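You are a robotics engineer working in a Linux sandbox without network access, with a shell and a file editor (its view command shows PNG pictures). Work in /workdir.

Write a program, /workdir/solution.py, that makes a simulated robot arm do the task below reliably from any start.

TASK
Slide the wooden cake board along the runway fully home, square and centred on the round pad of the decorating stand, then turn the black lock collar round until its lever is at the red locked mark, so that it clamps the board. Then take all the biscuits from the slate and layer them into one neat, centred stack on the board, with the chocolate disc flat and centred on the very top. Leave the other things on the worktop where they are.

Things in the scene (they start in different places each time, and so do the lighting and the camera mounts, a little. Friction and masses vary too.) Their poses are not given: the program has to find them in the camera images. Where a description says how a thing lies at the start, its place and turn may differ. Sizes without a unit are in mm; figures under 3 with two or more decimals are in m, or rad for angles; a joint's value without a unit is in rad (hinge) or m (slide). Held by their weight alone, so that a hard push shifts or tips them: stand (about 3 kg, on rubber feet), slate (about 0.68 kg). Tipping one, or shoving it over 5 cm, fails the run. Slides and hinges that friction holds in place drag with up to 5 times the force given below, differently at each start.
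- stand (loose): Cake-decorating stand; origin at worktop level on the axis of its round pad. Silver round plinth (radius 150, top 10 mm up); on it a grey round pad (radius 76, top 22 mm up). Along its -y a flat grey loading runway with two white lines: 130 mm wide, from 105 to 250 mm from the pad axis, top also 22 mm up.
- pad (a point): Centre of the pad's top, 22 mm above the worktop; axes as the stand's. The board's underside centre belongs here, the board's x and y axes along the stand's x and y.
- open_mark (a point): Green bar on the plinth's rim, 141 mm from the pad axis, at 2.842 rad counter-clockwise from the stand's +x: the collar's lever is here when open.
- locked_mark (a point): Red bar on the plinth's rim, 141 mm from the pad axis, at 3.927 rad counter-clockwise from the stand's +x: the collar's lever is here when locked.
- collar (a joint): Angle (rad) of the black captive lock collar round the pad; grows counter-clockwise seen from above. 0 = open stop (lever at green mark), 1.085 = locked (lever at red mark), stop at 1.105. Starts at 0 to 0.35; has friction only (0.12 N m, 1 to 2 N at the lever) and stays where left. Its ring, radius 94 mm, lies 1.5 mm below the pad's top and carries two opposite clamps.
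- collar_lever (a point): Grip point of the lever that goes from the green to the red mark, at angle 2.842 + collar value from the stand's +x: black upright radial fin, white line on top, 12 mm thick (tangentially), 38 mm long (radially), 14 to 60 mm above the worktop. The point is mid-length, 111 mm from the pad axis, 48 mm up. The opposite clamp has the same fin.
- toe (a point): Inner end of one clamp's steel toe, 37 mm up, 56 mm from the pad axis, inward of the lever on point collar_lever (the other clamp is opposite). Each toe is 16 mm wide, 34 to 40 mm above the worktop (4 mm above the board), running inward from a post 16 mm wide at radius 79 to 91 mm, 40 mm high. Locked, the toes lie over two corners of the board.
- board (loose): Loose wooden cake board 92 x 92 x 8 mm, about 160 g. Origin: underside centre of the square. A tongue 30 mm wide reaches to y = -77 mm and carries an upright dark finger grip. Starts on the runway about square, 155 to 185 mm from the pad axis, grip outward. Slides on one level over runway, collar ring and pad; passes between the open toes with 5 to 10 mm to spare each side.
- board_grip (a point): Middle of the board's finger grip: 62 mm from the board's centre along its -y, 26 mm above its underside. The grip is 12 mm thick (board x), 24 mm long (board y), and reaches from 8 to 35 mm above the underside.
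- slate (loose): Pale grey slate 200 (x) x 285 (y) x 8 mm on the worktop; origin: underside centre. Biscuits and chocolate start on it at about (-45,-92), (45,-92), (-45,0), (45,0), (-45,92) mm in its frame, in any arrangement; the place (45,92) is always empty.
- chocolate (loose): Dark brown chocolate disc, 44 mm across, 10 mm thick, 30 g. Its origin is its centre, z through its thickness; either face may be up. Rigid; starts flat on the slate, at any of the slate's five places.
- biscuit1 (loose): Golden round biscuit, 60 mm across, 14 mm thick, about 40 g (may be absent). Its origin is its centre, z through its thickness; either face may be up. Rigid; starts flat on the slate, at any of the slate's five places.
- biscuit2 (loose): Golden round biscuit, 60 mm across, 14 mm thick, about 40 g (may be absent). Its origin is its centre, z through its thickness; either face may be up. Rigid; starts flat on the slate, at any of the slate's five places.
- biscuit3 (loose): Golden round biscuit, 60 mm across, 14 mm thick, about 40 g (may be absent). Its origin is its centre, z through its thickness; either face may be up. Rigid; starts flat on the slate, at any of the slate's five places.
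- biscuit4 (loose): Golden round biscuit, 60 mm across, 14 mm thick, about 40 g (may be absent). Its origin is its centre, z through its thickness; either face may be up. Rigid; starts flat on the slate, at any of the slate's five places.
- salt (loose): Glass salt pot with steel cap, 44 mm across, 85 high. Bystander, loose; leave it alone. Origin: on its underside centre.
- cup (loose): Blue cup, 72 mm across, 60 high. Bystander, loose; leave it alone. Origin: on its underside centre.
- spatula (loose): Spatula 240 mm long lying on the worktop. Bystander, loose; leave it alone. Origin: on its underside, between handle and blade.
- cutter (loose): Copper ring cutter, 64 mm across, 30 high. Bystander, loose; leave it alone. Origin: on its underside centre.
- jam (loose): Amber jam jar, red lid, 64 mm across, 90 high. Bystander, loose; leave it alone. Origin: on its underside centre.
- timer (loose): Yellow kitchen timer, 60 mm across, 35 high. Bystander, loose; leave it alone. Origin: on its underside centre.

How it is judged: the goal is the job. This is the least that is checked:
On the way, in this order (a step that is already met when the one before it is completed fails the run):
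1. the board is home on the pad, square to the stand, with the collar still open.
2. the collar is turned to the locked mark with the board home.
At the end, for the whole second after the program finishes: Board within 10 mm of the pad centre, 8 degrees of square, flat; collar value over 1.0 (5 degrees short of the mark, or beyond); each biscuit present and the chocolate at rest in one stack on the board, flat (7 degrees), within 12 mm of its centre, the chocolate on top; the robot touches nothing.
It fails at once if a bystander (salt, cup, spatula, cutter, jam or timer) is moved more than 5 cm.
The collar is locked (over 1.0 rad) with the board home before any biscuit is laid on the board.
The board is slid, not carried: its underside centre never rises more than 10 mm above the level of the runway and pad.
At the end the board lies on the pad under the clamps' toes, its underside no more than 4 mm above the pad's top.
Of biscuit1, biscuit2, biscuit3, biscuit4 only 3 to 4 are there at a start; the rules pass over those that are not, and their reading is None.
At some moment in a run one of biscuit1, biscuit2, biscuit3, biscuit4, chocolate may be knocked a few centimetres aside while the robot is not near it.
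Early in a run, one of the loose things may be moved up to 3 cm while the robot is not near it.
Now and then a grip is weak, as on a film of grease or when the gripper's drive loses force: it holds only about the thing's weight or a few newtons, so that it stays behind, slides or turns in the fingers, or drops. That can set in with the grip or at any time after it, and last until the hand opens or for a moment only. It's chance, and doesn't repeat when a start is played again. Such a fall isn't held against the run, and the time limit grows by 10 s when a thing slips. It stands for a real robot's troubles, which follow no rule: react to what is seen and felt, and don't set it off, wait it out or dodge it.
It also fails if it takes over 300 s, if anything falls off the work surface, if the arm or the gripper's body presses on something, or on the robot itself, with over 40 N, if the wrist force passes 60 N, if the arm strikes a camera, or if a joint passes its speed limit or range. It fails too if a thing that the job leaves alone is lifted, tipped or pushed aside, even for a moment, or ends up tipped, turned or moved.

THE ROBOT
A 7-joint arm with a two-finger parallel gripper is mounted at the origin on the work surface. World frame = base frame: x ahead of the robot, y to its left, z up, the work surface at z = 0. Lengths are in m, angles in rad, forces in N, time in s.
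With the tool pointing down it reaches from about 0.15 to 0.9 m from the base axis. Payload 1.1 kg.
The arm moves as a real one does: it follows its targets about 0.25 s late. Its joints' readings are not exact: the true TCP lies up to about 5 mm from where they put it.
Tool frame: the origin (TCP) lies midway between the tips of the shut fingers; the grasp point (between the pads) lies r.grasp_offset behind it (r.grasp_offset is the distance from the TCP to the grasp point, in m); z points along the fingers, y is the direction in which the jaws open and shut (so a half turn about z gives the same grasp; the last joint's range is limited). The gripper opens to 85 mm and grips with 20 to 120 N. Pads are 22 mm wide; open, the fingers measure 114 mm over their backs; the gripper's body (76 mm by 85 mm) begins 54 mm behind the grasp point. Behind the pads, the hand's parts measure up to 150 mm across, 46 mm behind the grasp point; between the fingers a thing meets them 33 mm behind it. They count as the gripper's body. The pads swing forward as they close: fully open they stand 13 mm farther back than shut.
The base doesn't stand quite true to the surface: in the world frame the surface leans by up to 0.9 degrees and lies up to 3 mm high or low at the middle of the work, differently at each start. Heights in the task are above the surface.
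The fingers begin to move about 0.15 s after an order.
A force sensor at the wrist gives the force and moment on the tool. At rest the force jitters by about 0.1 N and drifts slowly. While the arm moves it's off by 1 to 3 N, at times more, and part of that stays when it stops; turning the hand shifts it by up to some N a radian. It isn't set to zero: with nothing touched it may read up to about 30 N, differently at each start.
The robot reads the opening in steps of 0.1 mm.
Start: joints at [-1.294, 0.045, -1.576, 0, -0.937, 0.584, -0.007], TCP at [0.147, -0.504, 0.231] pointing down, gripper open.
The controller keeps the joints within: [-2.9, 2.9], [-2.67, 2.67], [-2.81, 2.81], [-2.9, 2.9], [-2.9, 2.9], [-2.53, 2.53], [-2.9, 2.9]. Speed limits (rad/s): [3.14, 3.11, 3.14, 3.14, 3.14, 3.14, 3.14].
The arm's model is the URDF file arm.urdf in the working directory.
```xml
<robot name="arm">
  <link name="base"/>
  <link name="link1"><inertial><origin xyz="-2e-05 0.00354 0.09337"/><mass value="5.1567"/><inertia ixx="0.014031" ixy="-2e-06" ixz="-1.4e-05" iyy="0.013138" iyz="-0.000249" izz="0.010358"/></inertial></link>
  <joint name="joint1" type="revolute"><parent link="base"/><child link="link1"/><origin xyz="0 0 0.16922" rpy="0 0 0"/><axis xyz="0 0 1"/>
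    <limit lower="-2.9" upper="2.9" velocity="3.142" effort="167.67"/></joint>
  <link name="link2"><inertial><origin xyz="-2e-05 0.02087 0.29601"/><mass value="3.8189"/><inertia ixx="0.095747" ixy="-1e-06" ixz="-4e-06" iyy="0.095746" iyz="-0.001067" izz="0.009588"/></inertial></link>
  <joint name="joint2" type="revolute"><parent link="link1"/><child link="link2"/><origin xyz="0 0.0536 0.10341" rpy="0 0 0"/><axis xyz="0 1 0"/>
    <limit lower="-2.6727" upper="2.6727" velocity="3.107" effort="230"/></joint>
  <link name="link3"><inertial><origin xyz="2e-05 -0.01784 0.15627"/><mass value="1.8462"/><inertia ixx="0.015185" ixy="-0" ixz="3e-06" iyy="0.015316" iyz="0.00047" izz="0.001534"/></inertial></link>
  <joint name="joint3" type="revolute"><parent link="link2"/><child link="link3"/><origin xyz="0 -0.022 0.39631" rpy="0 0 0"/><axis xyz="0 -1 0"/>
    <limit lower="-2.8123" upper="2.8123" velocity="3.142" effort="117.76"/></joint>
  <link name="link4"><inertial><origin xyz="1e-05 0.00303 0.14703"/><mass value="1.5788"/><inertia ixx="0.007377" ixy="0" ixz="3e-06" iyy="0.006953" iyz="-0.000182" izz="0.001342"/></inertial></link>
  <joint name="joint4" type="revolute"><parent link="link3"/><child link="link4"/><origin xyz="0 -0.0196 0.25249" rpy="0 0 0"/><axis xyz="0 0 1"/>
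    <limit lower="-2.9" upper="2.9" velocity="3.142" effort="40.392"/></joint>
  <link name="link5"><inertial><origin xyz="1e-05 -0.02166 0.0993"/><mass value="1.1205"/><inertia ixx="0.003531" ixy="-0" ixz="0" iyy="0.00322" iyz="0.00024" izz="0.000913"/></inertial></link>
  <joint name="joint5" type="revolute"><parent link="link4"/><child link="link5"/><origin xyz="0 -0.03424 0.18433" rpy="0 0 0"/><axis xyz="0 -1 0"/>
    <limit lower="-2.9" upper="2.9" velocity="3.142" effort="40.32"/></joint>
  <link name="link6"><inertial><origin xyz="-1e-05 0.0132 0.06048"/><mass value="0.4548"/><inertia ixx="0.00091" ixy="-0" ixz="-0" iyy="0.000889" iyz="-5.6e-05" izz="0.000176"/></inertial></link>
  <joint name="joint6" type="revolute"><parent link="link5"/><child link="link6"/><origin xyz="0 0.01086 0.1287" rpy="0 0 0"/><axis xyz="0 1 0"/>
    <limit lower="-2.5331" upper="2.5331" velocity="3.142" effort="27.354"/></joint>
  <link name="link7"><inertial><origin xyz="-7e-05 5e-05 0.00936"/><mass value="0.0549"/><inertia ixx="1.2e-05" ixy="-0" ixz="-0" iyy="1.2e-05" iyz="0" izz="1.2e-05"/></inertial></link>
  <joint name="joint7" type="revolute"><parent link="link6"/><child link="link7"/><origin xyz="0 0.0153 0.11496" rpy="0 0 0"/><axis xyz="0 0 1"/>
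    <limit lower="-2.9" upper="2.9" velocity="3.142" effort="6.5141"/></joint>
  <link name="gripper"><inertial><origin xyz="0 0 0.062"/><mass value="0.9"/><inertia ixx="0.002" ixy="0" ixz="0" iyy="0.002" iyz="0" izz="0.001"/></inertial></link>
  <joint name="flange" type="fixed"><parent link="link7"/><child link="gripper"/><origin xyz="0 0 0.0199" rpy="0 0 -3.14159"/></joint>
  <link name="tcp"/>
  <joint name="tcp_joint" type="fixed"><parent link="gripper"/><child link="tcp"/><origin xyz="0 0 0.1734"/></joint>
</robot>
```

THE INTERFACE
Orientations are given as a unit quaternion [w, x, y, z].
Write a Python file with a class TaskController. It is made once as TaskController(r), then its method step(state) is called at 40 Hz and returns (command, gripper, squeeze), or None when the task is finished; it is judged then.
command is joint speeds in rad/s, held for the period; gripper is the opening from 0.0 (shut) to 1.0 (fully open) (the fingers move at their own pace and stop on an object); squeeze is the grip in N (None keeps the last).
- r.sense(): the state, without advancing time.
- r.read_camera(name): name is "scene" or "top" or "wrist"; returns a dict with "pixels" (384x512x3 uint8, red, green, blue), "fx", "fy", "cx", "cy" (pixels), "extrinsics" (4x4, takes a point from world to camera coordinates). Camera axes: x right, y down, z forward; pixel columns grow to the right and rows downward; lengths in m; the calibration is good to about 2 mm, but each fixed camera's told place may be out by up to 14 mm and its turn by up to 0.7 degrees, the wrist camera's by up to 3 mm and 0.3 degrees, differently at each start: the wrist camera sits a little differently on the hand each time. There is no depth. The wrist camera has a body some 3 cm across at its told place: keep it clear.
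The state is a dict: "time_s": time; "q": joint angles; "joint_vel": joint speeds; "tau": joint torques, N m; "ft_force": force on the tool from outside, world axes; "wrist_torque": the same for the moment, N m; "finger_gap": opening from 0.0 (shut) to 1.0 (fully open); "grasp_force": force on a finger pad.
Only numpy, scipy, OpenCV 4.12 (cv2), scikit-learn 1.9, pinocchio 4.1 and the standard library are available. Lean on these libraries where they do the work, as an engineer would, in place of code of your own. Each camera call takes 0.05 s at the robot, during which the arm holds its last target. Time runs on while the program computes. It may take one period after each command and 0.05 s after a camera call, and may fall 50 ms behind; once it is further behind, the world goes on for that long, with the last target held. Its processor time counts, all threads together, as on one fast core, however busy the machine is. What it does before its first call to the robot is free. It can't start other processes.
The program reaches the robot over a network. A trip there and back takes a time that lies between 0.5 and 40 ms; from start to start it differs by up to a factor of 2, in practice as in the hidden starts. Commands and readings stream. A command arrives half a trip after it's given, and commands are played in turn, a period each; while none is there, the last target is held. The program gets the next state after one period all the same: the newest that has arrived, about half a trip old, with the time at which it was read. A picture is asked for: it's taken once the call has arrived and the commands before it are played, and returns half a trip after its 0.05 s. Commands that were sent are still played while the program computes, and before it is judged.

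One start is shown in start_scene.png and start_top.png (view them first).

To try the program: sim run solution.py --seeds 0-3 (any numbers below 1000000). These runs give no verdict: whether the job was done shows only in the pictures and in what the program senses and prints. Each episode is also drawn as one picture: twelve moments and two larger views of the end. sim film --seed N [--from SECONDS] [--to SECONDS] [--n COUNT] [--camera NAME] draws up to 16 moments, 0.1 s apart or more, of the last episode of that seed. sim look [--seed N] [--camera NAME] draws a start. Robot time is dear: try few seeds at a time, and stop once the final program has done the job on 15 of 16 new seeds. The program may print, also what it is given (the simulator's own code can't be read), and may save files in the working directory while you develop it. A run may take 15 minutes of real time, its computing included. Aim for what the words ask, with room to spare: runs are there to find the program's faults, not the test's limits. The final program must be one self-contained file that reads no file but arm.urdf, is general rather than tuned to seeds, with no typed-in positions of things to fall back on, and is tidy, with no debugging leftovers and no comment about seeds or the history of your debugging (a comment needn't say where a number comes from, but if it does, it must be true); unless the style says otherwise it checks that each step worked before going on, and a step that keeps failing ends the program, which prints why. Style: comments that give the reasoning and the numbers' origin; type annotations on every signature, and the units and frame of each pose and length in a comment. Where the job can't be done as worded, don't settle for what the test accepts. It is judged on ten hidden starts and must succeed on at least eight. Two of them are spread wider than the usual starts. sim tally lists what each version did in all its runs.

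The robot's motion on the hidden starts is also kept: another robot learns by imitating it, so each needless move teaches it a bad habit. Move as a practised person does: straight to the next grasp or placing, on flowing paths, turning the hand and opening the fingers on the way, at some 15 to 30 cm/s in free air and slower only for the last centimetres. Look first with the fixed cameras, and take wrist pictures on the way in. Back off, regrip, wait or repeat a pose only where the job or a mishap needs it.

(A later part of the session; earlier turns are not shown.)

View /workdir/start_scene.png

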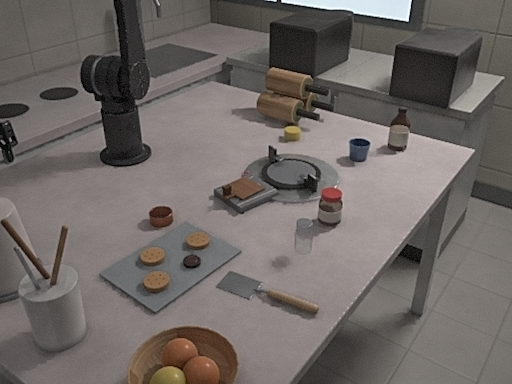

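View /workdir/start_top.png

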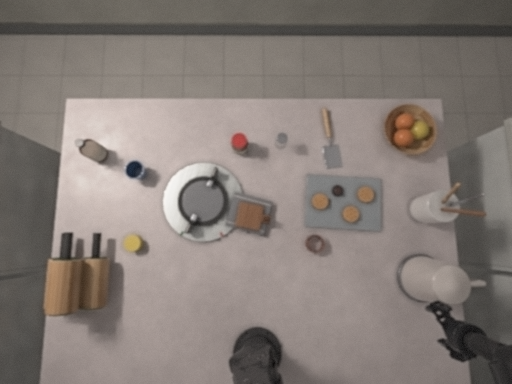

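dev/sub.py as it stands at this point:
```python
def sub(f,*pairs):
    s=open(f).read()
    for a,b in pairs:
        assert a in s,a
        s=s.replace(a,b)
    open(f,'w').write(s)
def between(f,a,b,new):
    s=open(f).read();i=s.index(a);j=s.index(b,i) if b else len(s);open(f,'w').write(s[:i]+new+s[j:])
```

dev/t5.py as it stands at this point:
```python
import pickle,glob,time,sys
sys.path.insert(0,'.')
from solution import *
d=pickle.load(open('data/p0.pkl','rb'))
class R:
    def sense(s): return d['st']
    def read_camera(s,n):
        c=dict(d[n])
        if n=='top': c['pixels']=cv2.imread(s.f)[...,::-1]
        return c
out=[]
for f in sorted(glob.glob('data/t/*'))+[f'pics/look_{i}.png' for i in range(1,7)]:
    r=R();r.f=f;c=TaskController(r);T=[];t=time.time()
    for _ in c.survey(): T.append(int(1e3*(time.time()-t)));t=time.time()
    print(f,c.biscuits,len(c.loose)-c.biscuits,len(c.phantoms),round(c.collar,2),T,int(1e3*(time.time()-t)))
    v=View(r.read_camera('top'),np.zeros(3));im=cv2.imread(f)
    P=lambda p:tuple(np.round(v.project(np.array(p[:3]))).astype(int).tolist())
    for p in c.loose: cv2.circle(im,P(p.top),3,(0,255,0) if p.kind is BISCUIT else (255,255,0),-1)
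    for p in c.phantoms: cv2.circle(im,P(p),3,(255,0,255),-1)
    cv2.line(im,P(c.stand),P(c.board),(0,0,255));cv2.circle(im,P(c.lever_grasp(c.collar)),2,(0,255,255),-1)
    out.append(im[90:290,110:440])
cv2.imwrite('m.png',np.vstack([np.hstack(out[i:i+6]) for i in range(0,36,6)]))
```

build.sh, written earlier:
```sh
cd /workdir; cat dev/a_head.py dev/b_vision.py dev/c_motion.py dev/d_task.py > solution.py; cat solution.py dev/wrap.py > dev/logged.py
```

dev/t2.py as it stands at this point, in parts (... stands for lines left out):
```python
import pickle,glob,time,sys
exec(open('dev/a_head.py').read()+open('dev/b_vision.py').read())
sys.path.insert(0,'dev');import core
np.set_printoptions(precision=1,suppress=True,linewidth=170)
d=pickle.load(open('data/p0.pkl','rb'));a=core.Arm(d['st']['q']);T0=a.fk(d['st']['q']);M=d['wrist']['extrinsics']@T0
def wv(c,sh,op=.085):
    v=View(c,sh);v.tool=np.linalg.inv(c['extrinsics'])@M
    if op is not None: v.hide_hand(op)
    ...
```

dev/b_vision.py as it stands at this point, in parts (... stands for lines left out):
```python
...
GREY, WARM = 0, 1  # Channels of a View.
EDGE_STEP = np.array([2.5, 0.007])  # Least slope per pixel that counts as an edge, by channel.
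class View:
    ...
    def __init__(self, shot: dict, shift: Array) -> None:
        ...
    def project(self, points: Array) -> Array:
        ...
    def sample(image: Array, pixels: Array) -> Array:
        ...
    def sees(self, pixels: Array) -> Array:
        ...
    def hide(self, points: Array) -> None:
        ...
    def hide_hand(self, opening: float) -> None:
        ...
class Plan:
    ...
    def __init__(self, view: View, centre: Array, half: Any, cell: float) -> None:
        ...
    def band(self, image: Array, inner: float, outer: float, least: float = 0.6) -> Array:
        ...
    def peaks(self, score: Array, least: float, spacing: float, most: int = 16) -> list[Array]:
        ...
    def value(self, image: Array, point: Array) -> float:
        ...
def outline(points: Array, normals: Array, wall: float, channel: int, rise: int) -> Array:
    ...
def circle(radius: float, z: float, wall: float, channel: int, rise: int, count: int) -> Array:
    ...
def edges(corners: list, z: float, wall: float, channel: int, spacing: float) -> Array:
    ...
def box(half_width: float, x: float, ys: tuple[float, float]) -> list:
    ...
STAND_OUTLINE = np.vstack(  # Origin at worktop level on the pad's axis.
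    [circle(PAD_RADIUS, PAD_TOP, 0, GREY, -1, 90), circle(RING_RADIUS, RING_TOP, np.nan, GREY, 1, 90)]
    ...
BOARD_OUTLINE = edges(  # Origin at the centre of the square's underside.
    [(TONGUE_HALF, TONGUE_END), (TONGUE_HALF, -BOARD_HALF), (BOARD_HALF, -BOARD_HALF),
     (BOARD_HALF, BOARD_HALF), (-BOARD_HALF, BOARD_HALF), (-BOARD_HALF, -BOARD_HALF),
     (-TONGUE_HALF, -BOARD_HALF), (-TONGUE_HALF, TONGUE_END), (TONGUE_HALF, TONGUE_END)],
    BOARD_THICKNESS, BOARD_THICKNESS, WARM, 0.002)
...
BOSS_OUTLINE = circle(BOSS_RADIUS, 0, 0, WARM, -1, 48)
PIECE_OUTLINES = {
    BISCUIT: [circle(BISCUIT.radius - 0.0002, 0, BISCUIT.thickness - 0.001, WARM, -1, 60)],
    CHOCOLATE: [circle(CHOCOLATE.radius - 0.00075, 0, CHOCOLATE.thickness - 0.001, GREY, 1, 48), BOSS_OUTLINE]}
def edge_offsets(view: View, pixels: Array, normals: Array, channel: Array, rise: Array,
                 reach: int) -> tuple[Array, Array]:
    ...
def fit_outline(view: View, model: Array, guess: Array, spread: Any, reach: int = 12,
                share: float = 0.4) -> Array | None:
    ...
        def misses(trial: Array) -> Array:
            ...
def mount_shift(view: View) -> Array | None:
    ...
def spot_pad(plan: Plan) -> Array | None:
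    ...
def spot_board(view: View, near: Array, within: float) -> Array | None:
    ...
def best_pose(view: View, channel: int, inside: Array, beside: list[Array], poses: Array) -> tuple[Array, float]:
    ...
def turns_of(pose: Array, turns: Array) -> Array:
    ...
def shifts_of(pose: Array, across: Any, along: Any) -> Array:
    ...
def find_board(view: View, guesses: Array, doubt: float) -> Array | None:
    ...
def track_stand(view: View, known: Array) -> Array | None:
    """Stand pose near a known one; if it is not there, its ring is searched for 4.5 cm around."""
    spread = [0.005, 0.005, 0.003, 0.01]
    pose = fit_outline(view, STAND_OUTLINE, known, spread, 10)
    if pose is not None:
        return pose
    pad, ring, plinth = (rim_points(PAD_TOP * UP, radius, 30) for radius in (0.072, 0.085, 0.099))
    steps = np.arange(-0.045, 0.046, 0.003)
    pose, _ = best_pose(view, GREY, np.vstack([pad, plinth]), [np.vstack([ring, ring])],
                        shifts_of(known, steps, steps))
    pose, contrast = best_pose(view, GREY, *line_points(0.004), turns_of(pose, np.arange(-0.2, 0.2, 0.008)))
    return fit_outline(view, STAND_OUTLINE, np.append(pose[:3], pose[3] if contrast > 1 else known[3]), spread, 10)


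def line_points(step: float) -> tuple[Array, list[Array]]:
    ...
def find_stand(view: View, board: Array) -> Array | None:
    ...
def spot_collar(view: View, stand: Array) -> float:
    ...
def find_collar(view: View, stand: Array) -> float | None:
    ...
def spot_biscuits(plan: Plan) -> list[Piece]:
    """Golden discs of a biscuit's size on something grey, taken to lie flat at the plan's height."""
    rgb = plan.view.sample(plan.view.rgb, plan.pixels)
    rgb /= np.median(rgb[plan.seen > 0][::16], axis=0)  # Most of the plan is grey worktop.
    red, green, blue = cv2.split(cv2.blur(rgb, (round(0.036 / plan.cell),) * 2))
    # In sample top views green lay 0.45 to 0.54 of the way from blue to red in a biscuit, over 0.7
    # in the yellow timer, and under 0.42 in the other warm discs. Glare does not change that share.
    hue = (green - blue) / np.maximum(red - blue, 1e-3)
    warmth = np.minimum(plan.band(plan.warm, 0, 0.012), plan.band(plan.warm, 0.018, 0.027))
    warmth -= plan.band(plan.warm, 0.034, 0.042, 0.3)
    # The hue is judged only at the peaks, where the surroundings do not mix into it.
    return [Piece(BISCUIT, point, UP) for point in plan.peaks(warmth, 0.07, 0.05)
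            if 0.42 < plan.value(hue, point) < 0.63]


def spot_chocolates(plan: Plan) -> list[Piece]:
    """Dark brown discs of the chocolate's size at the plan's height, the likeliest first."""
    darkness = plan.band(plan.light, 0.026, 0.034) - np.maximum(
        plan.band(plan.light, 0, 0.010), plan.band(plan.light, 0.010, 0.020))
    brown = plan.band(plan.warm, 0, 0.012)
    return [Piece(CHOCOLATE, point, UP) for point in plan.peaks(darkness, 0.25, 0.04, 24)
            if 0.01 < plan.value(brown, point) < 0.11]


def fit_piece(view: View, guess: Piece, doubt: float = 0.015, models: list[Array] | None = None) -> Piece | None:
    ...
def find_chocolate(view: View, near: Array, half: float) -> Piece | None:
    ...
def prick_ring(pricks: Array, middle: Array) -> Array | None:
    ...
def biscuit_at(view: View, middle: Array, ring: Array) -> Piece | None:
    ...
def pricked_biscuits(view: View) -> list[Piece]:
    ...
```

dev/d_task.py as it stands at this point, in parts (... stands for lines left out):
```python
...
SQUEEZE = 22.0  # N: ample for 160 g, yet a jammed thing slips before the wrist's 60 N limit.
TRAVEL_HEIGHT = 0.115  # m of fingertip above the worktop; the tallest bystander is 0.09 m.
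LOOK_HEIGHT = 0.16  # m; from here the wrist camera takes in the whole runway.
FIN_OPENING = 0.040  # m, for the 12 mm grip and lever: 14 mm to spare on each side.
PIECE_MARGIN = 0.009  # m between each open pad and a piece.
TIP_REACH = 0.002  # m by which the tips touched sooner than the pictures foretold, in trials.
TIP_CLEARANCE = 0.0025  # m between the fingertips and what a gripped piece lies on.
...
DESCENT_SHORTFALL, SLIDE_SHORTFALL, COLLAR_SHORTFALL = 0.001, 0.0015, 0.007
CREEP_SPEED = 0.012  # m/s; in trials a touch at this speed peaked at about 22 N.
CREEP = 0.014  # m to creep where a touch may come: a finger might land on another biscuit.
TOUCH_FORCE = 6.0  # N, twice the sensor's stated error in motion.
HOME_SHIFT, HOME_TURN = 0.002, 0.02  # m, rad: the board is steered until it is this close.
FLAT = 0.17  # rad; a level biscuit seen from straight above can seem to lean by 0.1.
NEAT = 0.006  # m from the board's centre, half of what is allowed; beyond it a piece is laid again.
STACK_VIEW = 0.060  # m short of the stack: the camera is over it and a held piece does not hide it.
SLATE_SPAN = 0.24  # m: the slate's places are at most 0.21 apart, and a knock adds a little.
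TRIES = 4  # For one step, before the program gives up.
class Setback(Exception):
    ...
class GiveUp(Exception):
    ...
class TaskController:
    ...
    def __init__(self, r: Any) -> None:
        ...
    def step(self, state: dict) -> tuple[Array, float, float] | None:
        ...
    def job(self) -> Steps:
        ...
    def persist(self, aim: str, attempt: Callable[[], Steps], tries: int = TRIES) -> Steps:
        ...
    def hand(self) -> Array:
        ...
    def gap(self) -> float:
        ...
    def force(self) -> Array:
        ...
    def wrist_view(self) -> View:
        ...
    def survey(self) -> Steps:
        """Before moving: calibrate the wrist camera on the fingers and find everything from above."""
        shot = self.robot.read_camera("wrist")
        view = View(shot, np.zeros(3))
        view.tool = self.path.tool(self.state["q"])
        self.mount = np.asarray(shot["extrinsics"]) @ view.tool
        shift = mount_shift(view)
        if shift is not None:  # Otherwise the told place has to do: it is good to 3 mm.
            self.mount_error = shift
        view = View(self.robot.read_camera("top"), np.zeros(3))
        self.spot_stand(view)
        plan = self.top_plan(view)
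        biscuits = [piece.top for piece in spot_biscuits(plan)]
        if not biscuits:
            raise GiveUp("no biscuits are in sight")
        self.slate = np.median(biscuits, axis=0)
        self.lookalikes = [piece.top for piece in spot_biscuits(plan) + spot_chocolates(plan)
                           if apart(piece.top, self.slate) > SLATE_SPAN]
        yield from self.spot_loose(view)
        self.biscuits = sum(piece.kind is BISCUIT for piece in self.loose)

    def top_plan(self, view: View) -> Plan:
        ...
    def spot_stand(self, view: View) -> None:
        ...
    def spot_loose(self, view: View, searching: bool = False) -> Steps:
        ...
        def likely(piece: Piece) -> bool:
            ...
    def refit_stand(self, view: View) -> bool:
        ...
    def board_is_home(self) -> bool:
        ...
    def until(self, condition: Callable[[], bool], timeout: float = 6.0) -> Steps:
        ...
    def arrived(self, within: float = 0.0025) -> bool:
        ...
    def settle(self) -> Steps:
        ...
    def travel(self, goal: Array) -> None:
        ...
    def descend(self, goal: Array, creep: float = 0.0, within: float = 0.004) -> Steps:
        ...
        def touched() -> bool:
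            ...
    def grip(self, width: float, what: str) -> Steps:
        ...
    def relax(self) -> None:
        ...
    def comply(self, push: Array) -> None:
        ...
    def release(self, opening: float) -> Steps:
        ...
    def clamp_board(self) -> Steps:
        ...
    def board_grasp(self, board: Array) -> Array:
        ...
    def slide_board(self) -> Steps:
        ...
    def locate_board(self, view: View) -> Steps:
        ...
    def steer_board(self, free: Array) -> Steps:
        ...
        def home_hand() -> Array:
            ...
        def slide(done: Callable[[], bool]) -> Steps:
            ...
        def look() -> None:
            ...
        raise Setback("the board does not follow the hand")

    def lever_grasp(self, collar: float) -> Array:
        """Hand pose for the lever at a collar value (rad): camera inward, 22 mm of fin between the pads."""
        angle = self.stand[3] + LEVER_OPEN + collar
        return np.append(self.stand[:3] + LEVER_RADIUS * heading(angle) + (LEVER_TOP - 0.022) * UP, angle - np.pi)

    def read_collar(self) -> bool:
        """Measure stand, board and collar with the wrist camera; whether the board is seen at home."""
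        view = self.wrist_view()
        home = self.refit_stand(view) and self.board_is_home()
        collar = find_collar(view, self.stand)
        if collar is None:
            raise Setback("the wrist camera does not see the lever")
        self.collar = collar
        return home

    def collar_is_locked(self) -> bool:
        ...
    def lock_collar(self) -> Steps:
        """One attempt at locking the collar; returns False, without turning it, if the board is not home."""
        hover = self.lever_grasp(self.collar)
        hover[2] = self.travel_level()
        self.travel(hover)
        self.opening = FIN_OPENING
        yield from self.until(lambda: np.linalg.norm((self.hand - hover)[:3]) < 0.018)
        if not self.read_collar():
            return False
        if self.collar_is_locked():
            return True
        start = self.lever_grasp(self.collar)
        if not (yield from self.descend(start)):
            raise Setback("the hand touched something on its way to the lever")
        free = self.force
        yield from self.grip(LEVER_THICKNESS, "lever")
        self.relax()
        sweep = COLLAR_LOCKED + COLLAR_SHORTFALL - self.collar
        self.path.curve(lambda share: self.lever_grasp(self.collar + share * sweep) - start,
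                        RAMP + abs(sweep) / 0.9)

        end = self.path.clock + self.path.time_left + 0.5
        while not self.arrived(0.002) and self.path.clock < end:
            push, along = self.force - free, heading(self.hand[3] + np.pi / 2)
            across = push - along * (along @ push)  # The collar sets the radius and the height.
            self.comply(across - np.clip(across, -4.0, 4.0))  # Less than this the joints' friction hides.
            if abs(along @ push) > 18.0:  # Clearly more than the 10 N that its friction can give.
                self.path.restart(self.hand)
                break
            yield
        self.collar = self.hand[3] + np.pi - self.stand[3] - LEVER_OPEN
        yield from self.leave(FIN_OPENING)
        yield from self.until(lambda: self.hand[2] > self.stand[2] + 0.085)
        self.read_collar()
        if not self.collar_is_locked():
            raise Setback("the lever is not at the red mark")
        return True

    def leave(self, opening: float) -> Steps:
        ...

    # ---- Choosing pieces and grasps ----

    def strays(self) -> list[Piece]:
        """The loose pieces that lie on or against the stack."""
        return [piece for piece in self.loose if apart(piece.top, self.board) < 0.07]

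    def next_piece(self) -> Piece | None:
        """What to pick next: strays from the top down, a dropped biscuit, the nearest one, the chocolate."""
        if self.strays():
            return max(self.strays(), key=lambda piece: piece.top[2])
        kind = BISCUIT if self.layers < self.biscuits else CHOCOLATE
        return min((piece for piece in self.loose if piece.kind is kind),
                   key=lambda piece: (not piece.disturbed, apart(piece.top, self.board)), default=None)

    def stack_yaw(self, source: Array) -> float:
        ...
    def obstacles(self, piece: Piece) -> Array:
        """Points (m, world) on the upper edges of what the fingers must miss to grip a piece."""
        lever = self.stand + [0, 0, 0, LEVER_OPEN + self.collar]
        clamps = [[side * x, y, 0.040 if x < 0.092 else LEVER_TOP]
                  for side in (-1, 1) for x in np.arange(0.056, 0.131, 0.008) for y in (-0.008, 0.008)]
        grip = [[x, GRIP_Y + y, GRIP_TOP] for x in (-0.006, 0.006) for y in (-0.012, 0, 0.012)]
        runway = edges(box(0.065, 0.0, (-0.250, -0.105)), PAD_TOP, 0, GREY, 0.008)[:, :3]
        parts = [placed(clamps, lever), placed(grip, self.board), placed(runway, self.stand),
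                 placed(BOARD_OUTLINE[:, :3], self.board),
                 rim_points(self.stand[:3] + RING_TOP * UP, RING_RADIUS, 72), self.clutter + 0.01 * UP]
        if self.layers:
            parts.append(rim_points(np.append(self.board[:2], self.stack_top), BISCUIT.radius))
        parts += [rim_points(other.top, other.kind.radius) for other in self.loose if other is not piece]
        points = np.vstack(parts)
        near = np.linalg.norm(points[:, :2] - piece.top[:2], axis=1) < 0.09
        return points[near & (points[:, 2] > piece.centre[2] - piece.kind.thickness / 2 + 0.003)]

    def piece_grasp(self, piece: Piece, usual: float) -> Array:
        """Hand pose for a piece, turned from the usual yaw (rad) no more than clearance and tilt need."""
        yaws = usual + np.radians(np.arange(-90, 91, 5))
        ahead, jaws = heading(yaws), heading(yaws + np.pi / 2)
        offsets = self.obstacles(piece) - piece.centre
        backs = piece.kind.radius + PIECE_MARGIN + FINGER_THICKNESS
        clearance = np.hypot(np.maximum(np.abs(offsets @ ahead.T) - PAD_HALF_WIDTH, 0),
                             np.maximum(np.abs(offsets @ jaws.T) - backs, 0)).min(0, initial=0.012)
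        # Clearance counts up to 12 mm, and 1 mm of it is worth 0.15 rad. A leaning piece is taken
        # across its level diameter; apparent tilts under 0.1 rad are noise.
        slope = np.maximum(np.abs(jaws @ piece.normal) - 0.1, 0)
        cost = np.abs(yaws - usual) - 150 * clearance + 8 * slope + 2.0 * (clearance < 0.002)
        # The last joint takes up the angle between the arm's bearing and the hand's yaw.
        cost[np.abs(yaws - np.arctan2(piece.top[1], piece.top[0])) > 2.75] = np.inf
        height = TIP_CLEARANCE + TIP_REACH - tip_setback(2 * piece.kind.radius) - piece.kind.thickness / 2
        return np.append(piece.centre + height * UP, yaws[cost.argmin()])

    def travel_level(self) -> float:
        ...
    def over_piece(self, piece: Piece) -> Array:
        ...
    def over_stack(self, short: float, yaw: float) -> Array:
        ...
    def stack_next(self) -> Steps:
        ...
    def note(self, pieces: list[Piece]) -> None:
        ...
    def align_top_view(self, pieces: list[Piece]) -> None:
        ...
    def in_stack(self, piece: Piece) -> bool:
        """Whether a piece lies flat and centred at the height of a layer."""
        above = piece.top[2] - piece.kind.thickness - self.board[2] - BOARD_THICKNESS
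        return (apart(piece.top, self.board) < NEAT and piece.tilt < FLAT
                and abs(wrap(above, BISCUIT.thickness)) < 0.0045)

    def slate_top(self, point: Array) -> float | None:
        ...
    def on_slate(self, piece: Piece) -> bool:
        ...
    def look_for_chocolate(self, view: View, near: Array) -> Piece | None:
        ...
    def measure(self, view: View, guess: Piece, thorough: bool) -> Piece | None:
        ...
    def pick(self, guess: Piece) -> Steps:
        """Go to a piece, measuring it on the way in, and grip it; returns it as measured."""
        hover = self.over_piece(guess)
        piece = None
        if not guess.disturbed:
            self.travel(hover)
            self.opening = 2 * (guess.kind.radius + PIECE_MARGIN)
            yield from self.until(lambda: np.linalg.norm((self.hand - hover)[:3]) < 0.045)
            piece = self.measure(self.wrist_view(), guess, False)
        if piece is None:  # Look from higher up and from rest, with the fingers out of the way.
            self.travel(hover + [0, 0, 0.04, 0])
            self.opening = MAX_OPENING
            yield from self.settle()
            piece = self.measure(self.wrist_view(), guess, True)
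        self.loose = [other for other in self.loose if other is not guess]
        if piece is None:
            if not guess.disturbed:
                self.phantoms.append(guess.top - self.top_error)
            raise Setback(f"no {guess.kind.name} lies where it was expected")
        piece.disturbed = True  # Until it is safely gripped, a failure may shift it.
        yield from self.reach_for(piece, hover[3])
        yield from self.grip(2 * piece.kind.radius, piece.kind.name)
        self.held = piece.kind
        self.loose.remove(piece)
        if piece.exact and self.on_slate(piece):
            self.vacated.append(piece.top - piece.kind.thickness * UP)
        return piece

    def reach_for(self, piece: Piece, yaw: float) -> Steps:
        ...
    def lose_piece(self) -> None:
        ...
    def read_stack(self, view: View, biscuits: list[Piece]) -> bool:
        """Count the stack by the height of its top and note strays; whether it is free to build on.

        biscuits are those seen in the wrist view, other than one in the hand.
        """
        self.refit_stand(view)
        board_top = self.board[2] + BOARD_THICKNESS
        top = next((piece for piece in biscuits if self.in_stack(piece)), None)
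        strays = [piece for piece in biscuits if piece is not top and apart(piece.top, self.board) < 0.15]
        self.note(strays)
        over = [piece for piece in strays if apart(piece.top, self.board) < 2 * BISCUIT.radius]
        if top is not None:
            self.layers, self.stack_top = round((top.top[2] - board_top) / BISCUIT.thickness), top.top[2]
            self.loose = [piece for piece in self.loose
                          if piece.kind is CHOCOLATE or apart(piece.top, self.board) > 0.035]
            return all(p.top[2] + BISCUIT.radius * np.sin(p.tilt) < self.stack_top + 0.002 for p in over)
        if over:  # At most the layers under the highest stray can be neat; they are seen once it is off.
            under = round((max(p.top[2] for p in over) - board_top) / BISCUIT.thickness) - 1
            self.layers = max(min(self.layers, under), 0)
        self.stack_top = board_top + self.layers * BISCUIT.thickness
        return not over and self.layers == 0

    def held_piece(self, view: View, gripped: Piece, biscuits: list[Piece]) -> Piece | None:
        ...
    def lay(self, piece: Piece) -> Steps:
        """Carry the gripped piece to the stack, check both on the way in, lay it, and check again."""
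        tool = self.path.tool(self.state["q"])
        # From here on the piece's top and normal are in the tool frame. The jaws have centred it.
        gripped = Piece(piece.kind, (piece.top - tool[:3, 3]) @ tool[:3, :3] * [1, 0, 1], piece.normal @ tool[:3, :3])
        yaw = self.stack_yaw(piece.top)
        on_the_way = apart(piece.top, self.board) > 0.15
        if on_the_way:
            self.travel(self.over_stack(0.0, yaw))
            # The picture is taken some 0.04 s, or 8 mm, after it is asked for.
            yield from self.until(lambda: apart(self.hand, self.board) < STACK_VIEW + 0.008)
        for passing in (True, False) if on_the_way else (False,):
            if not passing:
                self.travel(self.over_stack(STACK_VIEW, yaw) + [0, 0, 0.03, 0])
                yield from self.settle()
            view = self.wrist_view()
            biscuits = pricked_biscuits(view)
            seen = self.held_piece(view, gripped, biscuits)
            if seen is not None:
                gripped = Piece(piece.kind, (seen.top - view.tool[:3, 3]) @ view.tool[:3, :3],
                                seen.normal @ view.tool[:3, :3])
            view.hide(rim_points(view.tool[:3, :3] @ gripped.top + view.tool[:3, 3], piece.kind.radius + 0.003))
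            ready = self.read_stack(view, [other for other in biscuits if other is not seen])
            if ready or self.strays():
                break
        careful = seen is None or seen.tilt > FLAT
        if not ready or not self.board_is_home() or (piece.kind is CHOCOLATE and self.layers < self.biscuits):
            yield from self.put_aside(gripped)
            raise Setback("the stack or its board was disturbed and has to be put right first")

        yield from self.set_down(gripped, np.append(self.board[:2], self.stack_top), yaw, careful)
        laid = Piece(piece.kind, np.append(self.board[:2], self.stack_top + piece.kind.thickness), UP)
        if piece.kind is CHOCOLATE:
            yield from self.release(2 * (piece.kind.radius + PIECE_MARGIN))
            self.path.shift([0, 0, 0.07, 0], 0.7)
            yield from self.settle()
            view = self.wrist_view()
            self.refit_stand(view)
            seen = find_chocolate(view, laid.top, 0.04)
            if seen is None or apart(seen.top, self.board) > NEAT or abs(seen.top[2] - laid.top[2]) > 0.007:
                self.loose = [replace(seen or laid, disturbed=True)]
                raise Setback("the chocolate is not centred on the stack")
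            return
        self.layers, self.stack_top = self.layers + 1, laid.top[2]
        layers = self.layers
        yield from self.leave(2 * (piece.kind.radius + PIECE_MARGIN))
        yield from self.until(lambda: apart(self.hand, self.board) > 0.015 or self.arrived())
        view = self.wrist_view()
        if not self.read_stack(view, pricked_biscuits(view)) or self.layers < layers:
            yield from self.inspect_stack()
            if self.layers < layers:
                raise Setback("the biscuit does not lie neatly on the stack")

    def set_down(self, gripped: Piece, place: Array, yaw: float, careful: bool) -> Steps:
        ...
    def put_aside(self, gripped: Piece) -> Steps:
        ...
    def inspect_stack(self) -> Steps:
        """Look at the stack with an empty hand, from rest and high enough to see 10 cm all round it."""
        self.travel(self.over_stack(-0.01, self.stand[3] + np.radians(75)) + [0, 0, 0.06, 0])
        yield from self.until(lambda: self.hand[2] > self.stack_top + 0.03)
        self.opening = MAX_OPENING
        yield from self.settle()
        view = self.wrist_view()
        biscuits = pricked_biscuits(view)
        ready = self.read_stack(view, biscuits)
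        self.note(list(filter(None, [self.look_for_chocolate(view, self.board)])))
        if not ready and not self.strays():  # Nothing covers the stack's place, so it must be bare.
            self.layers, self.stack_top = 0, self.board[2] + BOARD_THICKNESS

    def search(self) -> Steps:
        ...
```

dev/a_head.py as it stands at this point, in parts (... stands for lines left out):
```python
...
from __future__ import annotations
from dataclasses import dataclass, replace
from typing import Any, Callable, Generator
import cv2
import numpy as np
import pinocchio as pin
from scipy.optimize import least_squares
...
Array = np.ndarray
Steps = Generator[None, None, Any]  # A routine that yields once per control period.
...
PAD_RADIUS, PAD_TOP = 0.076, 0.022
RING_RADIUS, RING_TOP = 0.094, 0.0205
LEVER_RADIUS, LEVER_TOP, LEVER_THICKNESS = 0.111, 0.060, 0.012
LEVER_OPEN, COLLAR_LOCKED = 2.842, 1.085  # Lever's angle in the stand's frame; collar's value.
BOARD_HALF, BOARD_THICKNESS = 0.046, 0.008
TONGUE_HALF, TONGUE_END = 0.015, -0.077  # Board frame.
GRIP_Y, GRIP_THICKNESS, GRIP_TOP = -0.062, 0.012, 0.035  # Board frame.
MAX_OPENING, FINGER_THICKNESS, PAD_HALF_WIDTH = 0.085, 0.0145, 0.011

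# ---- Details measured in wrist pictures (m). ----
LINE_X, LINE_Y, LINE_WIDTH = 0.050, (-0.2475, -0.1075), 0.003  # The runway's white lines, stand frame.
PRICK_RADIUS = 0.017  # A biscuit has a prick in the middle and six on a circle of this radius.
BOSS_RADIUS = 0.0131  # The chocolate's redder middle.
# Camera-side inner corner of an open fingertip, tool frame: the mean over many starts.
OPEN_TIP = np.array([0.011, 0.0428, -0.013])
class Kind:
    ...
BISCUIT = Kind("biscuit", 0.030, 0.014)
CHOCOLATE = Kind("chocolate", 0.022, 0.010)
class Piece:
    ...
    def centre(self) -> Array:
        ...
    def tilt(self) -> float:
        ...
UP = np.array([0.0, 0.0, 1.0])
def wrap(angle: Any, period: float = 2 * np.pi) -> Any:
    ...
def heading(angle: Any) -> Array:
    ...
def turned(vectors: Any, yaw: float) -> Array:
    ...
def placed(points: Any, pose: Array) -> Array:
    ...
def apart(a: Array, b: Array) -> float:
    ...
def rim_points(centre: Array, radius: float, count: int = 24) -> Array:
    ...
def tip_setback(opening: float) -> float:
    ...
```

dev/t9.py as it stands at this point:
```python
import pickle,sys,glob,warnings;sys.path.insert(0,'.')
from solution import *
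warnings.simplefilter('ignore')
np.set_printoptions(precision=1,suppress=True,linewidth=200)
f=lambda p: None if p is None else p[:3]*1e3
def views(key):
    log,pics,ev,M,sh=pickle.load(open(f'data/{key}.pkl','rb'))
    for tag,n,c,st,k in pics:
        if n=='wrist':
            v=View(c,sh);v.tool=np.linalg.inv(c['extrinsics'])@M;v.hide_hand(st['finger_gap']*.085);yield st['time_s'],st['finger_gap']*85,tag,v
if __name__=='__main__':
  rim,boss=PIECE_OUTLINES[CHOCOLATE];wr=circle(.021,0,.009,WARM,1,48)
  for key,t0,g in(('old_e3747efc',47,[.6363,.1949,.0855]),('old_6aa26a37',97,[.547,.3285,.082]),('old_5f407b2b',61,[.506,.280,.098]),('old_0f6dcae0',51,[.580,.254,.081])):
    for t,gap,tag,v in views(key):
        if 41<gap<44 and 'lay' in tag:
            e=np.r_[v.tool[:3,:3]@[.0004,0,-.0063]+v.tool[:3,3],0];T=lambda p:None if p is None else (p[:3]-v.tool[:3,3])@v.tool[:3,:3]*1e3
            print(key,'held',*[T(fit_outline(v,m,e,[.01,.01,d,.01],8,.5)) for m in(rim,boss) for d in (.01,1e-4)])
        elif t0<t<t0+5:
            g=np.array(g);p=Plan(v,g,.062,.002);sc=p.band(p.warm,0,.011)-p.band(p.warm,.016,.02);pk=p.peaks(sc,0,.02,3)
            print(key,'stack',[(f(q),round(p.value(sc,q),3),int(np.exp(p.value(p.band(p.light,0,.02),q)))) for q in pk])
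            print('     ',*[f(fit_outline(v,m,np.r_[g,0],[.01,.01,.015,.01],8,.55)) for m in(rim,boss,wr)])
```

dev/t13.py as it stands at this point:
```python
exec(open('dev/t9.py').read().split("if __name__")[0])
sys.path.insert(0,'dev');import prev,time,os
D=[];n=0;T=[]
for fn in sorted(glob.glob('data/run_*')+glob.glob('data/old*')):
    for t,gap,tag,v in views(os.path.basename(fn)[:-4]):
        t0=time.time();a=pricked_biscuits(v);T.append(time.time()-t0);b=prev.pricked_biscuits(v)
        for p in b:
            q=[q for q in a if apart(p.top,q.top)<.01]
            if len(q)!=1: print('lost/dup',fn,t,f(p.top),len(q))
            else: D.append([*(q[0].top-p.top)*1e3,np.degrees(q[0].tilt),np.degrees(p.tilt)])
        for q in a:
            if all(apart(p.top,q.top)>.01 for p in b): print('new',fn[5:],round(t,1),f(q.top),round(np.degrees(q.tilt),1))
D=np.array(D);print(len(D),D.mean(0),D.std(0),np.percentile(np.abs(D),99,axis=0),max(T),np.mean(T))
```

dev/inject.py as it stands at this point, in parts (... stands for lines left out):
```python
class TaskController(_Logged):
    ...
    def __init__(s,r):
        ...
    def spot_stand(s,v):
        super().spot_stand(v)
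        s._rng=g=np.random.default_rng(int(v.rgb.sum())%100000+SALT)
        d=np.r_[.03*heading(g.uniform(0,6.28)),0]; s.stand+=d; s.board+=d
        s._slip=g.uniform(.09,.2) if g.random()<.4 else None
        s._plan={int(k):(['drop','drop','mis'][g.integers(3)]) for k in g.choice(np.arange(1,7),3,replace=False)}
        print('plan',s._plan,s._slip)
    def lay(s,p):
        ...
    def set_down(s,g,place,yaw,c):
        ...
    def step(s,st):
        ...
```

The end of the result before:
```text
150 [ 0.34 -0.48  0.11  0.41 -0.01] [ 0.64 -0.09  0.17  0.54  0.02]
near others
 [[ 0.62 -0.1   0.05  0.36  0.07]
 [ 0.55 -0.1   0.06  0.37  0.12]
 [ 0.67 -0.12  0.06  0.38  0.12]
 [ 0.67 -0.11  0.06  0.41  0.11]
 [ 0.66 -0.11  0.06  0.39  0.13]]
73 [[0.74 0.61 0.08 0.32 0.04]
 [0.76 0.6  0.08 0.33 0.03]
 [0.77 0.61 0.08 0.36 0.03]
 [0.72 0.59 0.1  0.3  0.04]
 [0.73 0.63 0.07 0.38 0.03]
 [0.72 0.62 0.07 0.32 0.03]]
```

```bash
cd /workdir; python3 - <<'E'
import sys;sys.path.insert(0,'dev')
from sub import *
V='dev/b_vision.py';T='dev/d_task.py'
between(V,'    # In sample top views green lay','def spot_chocolates','''    # In sample top views green lay 0.41 to 0.54 of the way from blue to red in a biscuit, over 0.7
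    # in the yellow timer, and near 0 in the jam's lid.
    hue = (green - blue) / np.maximum(red - blue, 1e-3)
    around = plan.band(plan.warm, 0.034, 0.042, 0.3)  # Warm round the board's corners and the fruit.
    warmth = np.minimum(plan.band(plan.warm, 0, 0.012), plan.band(plan.warm, 0.018, 0.027)) - around
    # Both are judged only at the peaks, where disc and surroundings do not mix.
    return [Piece(BISCUIT, point, UP) for point in plan.peaks(warmth, 0.065, 0.05, 24)
            if 0.3 < plan.value(hue, point) < 0.66 and plan.value(around, point) < 0.07]


''')
sub(T,("""        self.biscuits = sum(piece.kind is BISCUIT for piece in self.loose)
""","""        self.biscuits = int(np.clip(sum(piece.kind is BISCUIT for piece in self.loose), *BISCUIT_COUNT))
"""),
("""        self.slate = np.median(biscuits, axis=0)
""","""        middle = np.median(biscuits, axis=0)  # The median passes over a look-alike or two.
        self.slate = np.mean([top for top in biscuits if apart(top, middle) < SLATE_SPAN] or [middle], axis=0)
"""),
("""        kind = BISCUIT if self.layers < self.biscuits else CHOCOLATE
""","""        kind = BISCUIT if self.biscuits_left() else CHOCOLATE
"""),
("""    def next_piece(self)""","""    def biscuits_left(self) -> bool:
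        \"\"\"Whether a biscuit is missing from the stack, by the count or because one is seen elsewhere.\"\"\"
        return self.layers < self.biscuits or any(piece.kind is BISCUIT for piece in self.loose)

    def next_piece(self)"""),
("piece.kind is CHOCOLATE and self.layers < self.biscuits","piece.kind is CHOCOLATE and self.biscuits_left()"),
("""            self.vacated.append(piece.top - piece.kind.thickness * UP)
""","""            self.vacated.append(piece.top - piece.kind.thickness * UP)
            if piece.kind is BISCUIT:  # This corrects the count if the first look missed one.
                self.biscuits = min(max(self.biscuits, self.layers + 1), BISCUIT_COUNT[1])
"""),
("""        if not ready and not self.strays():  # Nothing covers the stack's place, so it must be bare.
""","""        if not ready and all(apart(piece.top, self.board) > 0.05 for piece in self.strays()):
            # No stack is seen and nothing could be hiding one, so the board is bare.
"""),
("""        over = [piece for piece in strays""","""        over = [piece for piece in strays"""),
)
sub('dev/a_head.py',("MAX_OPENING, FINGER","BISCUIT_COUNT = (3, 4)  # The least and the most that there can be.\nMAX_OPENING, FINGER"))
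E
sed -n '/def note/,/def align/p;/def read_stack/,$p' dev/d_task.py
```

```text
    def note(self, pieces: list[Piece]) -> None:
        """Take pieces measured by the wrist camera in place of the loose ones that they must be."""
        self.loose = pieces + [old for old in self.loose if all(
            new.kind is not old.kind or (new.kind is BISCUIT and apart(new.top, old.top) > 0.035)
            for new in pieces)]

    def align_top_view(self, pieces: list[Piece]) -> None:
    def read_stack(self, view: View, biscuits: list[Piece]) -> bool:
        """Count the stack by the height of its top and note strays; whether it is free to build on.

        biscuits are those seen in the wrist view, other than one in the hand.
        """
        self.refit_stand(view)
        board_top = self.board[2] + BOARD_THICKNESS
        top = next((piece for piece in biscuits if self.in_stack(piece)), None)
        strays = [piece for piece in biscuits if piece is not top and apart(piece.top, self.board) < 0.15]
        self.note(strays)
        over = [piece for piece in strays if apart(piece.top, self.board) < 2 * BISCUIT.radius]
        if top is not None:
            self.layers, self.stack_top = round((top.top[2] - board_top) / BISCUIT.thickness), top.top[2]
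            self.loose = [piece for piece in self.loose
                          if piece.kind is CHOCOLATE or apart(piece.top, self.board) > 0.035]
            return all(p.top[2] + BISCUIT.radius * np.sin(p.tilt) < self.stack_top + 0.002 for p in over)
        if over:  # At most the layers under the highest stray can be neat; they are seen once it is off.
            under = round((max(p.top[2] for p in over) - board_top) / BISCUIT.thickness) - 1
            self.layers = max(min(self.layers, under), 0)
        self.stack_top = board_top + self.layers * BISCUIT.thickness
        return not over and self.layers == 0

    def held_piece(self, view: View, gripped: Piece, biscuits: list[Piece]) -> Piece | None:
        """The piece in the fingers in a wrist view, expected where it was gripped (tool frame)."""
        expected = view.tool[:3, :3] @ gripped.top + view.tool[:3, 3]
        if gripped.kind is BISCUIT:
            return next((p for p in biscuits if np.linalg.norm(p.top - expected) < 0.022), None)
        # Its rim runs into the black fingers, and its middle is too small to give a height.
        return fit_piece(view, Piece(CHOCOLATE, expected, UP), 0.0003, [BOSS_OUTLINE])

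    def lay(self, piece: Piece) -> Steps:
        """Carry the gripped piece to the stack, check both on the way in, lay it, and check again."""
        tool = self.path.tool(self.state["q"])
        # From here on the piece's top and normal are in the tool frame. The jaws have centred it.
        gripped = Piece(piece.kind, (piece.top - tool[:3, 3]) @ tool[:3, :3] * [1, 0, 1], piece.normal @ tool[:3, :3])
        yaw = self.stack_yaw(piece.top)
        on_the_way = apart(piece.top, self.board) > 0.15
        if on_the_way:
            self.travel(self.over_stack(0.0, yaw))
            # The picture is taken some 0.04 s, or 8 mm, after it is asked for.
            yield from self.until(lambda: apart(self.hand, self.board) < STACK_VIEW + 0.008)
        for passing in (True, False) if on_the_way else (False,):
            if not passing:
                self.travel(self.over_stack(STACK_VIEW, yaw) + [0, 0, 0.03, 0])
                yield from self.settle()
            view = self.wrist_view()
            biscuits = pricked_biscuits(view)
            seen = self.held_piece(view, gripped, biscuits)
            if seen is not None:
                gripped = Piece(piece.kind, (seen.top - view.tool[:3, 3]) @ view.tool[:3, :3],
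                                seen.normal @ view.tool[:3, :3])
            view.hide(rim_points(view.tool[:3, :3] @ gripped.top + view.tool[:3, 3], piece.kind.radius + 0.003))
            ready = self.read_stack(view, [other for other in biscuits if other is not seen])
            if ready or self.strays():
                break
        careful = seen is None or seen.tilt > FLAT
        if not ready or not self.board_is_home() or (piece.kind is CHOCOLATE and self.biscuits_left()):
            yield from self.put_aside(gripped)
            raise Setback("the stack or its board was disturbed and has to be put right first")

        yield from self.set_down(gripped, np.append(self.board[:2], self.stack_top), yaw, careful)
        laid = Piece(piece.kind, np.append(self.board[:2], self.stack_top + piece.kind.thickness), UP)
        if piece.kind is CHOCOLATE:
            yield from self.release(2 * (piece.kind.radius + PIECE_MARGIN))
            self.path.shift([0, 0, 0.07, 0], 0.7)
            yield from self.settle()
            view = self.wrist_view()
            self.refit_stand(view)
            seen = find_chocolate(view, laid.top, 0.04)
            if seen is None or apart(seen.top, self.board) > NEAT or abs(seen.top[2] - laid.top[2]) > 0.007:
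                self.loose = [replace(seen or laid, disturbed=True)]
                raise Setback("the chocolate is not centred on the stack")
            return
        self.layers, self.stack_top = self.layers + 1, laid.top[2]
        layers = self.layers
        yield from self.leave(2 * (piece.kind.radius + PIECE_MARGIN))
        yield from self.until(lambda: apart(self.hand, self.board) > 0.015 or self.arrived())
        view = self.wrist_view()
        if not self.read_stack(view, pricked_biscuits(view)) or self.layers < layers:
            yield from self.inspect_stack()
            if self.layers < layers:
                raise Setback("the biscuit does not lie neatly on the stack")

    def set_down(self, gripped: Piece, place: Array, yaw: float, careful: bool) -> Steps:
        """Lower the held piece (tool frame) until it is just on a place (m, world), at a hand yaw (rad)."""
        flip = np.array([1.0, -1.0, -1.0])  # Tool frame to the hand's level frame.
        piece = Piece(gripped.kind, gripped.top * flip, gripped.normal * flip)
        # A piece that has turned in the fingers meets the place with its rim, and then falls flat.
        below = piece.kind.thickness / 2 + (piece.kind.radius * np.sin(piece.tilt) if piece.tilt > FLAT else 0.0)
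        goal = place + (below - DESCENT_SHORTFALL) * UP - turned(piece.centre, yaw)
        yield from self.descend(np.append(goal, yaw), CREEP if careful else 0.0, 0.002)

    def put_aside(self, gripped: Piece) -> Steps:
        """Put the held piece (tool frame) down at a free place that a piece was taken from."""
        place = next((place for place in reversed(self.vacated)
                      if all(apart(place, other.top) > 0.065 for other in self.loose)), None)
        if place is None:
            raise GiveUp("there is no free place to put a piece aside")
        piece = Piece(gripped.kind, place + gripped.kind.thickness * UP, UP)
        hover = self.over_piece(piece)
        self.travel(hover)
        yield from self.until(lambda: apart(self.hand, hover) < 0.045)
        yield from self.set_down(gripped, place, hover[3], True)
        yield from self.release(2 * (piece.kind.radius + PIECE_MARGIN))
        self.loose.append(piece)
        yield from self.inspect_stack()

    def inspect_stack(self) -> Steps:
        """Look at the stack with an empty hand, from rest and high enough to see 10 cm all round it."""
        self.travel(self.over_stack(-0.01, self.stand[3] + np.radians(75)) + [0, 0, 0.06, 0])
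        yield from self.until(lambda: self.hand[2] > self.stack_top + 0.03)
        self.opening = MAX_OPENING
        yield from self.settle()
        view = self.wrist_view()
        biscuits = pricked_biscuits(view)
        ready = self.read_stack(view, biscuits)
        self.note(list(filter(None, [self.look_for_chocolate(view, self.board)])))
        if not ready and all(apart(piece.top, self.board) > 0.05 for piece in self.strays()):
            # No stack is seen and nothing could be hiding one, so the board is bare.
            self.layers, self.stack_top = 0, self.board[2] + BOARD_THICKNESS

    def search(self) -> Steps:
        """Look for a missing piece: from the stack, then from the slate, as the arm hides its own side."""
        yield from self.inspect_stack()
        for place in (None, *self.vacated[-1:]):
            if place is not None:
                self.travel(np.array([*place[:2], self.travel_level(), self.path.goal[3]]))
                yield from self.settle()
            yield from self.spot_loose(View(self.robot.read_camera("top"), np.zeros(3)), True)
            if self.next_piece() is not None:
                return
        self.phantoms = []
        raise Setback("a piece is missing")
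```

```bash
cd /workdir; python3 - <<'E'
import sys;sys.path.insert(0,'dev')
from sub import *
V='dev/b_vision.py';T='dev/d_task.py'
sub(T,("""            if ready or self.strays():
                break
""","""            if ready or any(apart(stray.top, self.board) > 1.5 * NEAT for stray in self.strays()):
                break  # Only a doubtful picture is worth a second one from rest.
"""),
("""apart(piece.top, self.board) < NEAT and piece.tilt < FLAT""","""apart(piece.top, self.board) < NEAT and piece.tilt < 1.5 * FLAT"""),
("""            # The picture is taken some 0.04 s, or 8 mm, after it is asked for.
""","""            # The network's delay can let the hand go on by up to 11 mm before the picture is taken.
"""),
("""        parts = [placed(clamps""","""        # The piece itself may be among the clutter, if the top camera did not recognise it.
        clutter = self.clutter[np.linalg.norm(self.clutter[:, :2] - piece.top[:2], axis=1) > piece.kind.radius + 0.01]
        parts = [placed(clamps"""),("self.clutter + 0.01 * UP]","clutter + 0.01 * UP]"),
("""        backs = piece.kind.radius + PIECE_MARGIN + FINGER_THICKNESS
        clearance = np.hypot(np.maximum(np.abs(offsets @ ahead.T) - PAD_HALF_WIDTH, 0),
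""","""        # Something 3 cm above the piece's centre would meet the links, which are wider than the fingers.
        tall = offsets[:, 2:] > 0.03
        backs = np.where(tall, 0.075, piece.kind.radius + PIECE_MARGIN + FINGER_THICKNESS)
        clearance = np.hypot(np.maximum(np.abs(offsets @ ahead.T) - np.where(tall, 0.019, PAD_HALF_WIDTH), 0),
"""),
("""        # The last joint takes""","""        # Of two turns that are as good, prefer the one that juts less beyond the slate, among other things.
        cost += 0.6 * np.minimum(np.abs(jaws @ (piece.top - self.slate)) / 0.1, 1.0) * self.on_slate(piece)
        # The last joint takes"""),
("axis=1) < 0.09\n        return points","axis=1) < 0.1\n        return points"))
E
sh dev/build.sh; python3 dev/t5.py | awk '{printf "%s%s ", $2,$3}'; cat > dev/t15.py <<'E'
exec(open('dev/t9.py').read().split("if __name__")[0])
import os,re,time,ast
g=np.random.default_rng(0);ok=0;n=0;T=[]
for fn in sorted(glob.glob('data/run_*')):
    ev=pickle.load(open(fn,'rb'))[2]
    R=[(float(e.split()[0]),np.array(ast.literal_eval(re.findall(r'\[.*?\]',e)[0]))) for e in ev if 'refit' in e]
    for t,gap,tag,v in views(os.path.basename(fn)[:-4]):
        if 58<gap<60 or 'read_collar' in tag:
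            s=min(R,key=lambda r:abs(r[0]-t))[1];s=np.r_[s[:3]/1e3,np.radians(s[3])]
            d=g.uniform(.005,.033);k=s+np.r_[d*heading(g.uniform(0,6.28)),g.uniform(-.03,.03)];t0=time.time();p=track_stand(v,k);T.append(time.time()-t0);n+=1
            if p is not None and apart(p,s)<.002 and abs(p[3]-s[3])<.02: ok+=1
            else: print(fn,t,tag,round(d,3),None if p is None else (p-s)*1e3)
print(ok,n,max(T))
E
python3 dev/t15.py
```

```text
31 41 31 31 31 31 41 31 31 41 31 41 41 31 41 31 41 41 41 41 41 41 31 41 41 31 41 41 31 41 31 31 41 31 41 41 data/run_2330b461.pkl 25.3083 wrist_view<lay 0.024 [  0.   -0.1   0.2 -21.9]
data/run_2330b461.pkl 34.1 wrist_view<lay 0.019 [-0. -0.  0. 26.]
data/run_734ab1ed.pkl 46.5417 wrist_view<lay 0.031 None
data/run_734ab1ed.pkl 54.7083 wrist_view<lay 0.009 [ 0.  -0.1 -0.3 94.3]
data/run_751d83de.pkl 42.2083 wrist_view<lay 0.015 [ 0.2  0.  -0.5 28. ]
60 65 0.03495526313781738
```

```bash
cd /workdir; python3 - <<'E'
import sys,glob,pickle;sys.path.insert(0,'dev')
from sub import *
V='dev/b_vision.py';T='dev/d_task.py'
print([(f[9:17],e[:5]) for f in glob.glob('data/run_*') for e in pickle.load(open(f,'rb'))[2] if 'refit False' in e])
sub(V,("pose[3] if contrast > 1 else","pose[3] if contrast > 3 else"))
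sub(T,("""        self.refit_stand(view)
        board_top =""","""        if not self.refit_stand(view):
            return False
        board_top ="""),
("""        if not ready and all(apart""","""        if not ready and not self.refit_stand(view):
            raise Setback("the wrist camera does not see the board")
        if not ready and all(apart"""))
E
sed -i 's/if g.random()<.4 else None/if g.random()<.75 else None/' dev/inject.py; SALT=1 sh dev/build.sh; python3 dev/t15.py; sim run dev/injected.py --seeds 11-12;  sim run dev/injected.py --seeds 14-15
```

```text
[]
data/run_2330b461.pkl 25.3083 wrist_view<lay 0.024 [  0.   -0.1   0.2 -21.9]
data/run_2330b461.pkl 34.1 wrist_view<lay 0.019 [-0. -0.  0. 26.]
data/run_734ab1ed.pkl 46.5417 wrist_view<lay 0.031 None
data/run_734ab1ed.pkl 54.7083 wrist_view<lay 0.009 [ 0.  -0.1 -0.3 94.3]
data/run_751d83de.pkl 42.2083 wrist_view<lay 0.015 [ 0.2  0.  -0.5 28. ]
60 65 0.032665252685546875
seed 11: ran (97.4 s, 0.14 s of it while the program computed)
  peaks (forces smoothed over 0.04 s; joint_speed as a share of its limit): {'wrist_N': 28.03, 'joint_speed': 0.53}
  printed:
    plan {5: 'drop', 3: 'drop', 6: 'drop'} 0.11646990870877798
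    7.2 s: the board jammed or slipped out of the fingers
    drop at 0.444 biscuit
    39.9 s: the biscuit slipped out of the fingers
    drop at 0.092 biscuit
    55.6 s: the biscuit slipped out of the fingers
    56.6 s: no biscuit lies where it was expected
    61.1 s: a piece is missing
    68.0 s: the fingers closed to 52 mm, not on the biscuit
    72.8 s: the fingers closed to 55 mm, not on the biscuit
    76.3 s: the fingers closed to 55 mm, not on the biscuit
    drop at 0.052 biscuit
    80.5 s: the biscuit slipped out of the fingers
    95.9 s: the stack or its board was disturbed and has to be put right first
    Stopped: could not stack the next piece in 8 tries
    log 734ab1ed
seed 12: ran (111.87 s, 0.22 s of it while the program computed)
  peaks (forces smoothed over 0.04 s; joint_speed as a share of its limit): {'wrist_N': 17.61, 'joint_speed': 0.47}
  printed:
    plan {6: 'drop', 4: 'mis', 3: 'drop'} None
    35.6 s: the stack or its board was disturbed and has to be put right first
    drop at 0.05 biscuit
    39.6 s: the biscuit slipped out of the fingers
    mislay 0.044 biscuit 0
    60.3 s: the stack or its board was disturbed and has to be put right first
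    drop at 0.207 biscuit
    66.4 s: the biscuit slipped out of the fingers
    Done: board clamped, 4 biscuits and the chocolate stacked.
    log db533a22
seed 11 drawn, picture: /workdir/pics/film_22_11.png
seed 12 drawn, picture: /workdir/pics/film_22_12.png
2 run
seed 14: ran (81.14 s, 0.1 s of it while the program computed)
  peaks (forces smoothed over 0.04 s; joint_speed as a share of its limit): {'wrist_N': 14.06, 'joint_speed': 0.43}
  printed:
    plan {4: 'mis', 1: 'drop', 3: 'drop'} 0.09648888506965946
    drop at 0.099 biscuit
    20.6 s: the biscuit slipped out of the fingers
    drop at 0.167 biscuit
    34.8 s: the biscuit slipped out of the fingers
    mislay 0.022 biscuit 1
    43.4 s: the biscuit does not lie neatly on the stack
    51.9 s: no biscuit lies where it was expected
    Done: board clamped, 4 biscuits and the chocolate stacked.
    log d5156e62
seed 15: ran (125.26 s, 0.19 s of it while the program computed)
  peaks (forces smoothed over 0.04 s; joint_speed as a share of its limit): {'wrist_N': 22.67, 'joint_speed': 0.42}
  printed:
    plan {4: 'drop', 5: 'mis', 3: 'drop'} 0.13105059080623516
    6.8 s: the board jammed or slipped out of the fingers
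    drop at 0.135 biscuit
    38.1 s: the biscuit slipped out of the fingers
    drop at 0.064 biscuit
    44.2 s: the biscuit slipped out of the fingers
    mislay 0.044 biscuit 2
    48.5 s: the biscuit slipped out of the fingers
    52.8 s: the biscuit slipped out of the fingers
    77.9 s: the stack or its board was disturbed and has to be put right first
    89.3 s: the stack or its board was disturbed and has to be put right first
    Done: board clamped, 4 biscuits and the chocolate stacked.
    log 1c56b771
seed 14 drawn, picture: /workdir/pics/film_24_14.png
seed 15 drawn, picture: /workdir/pics/film_24_15.png
2 run
```

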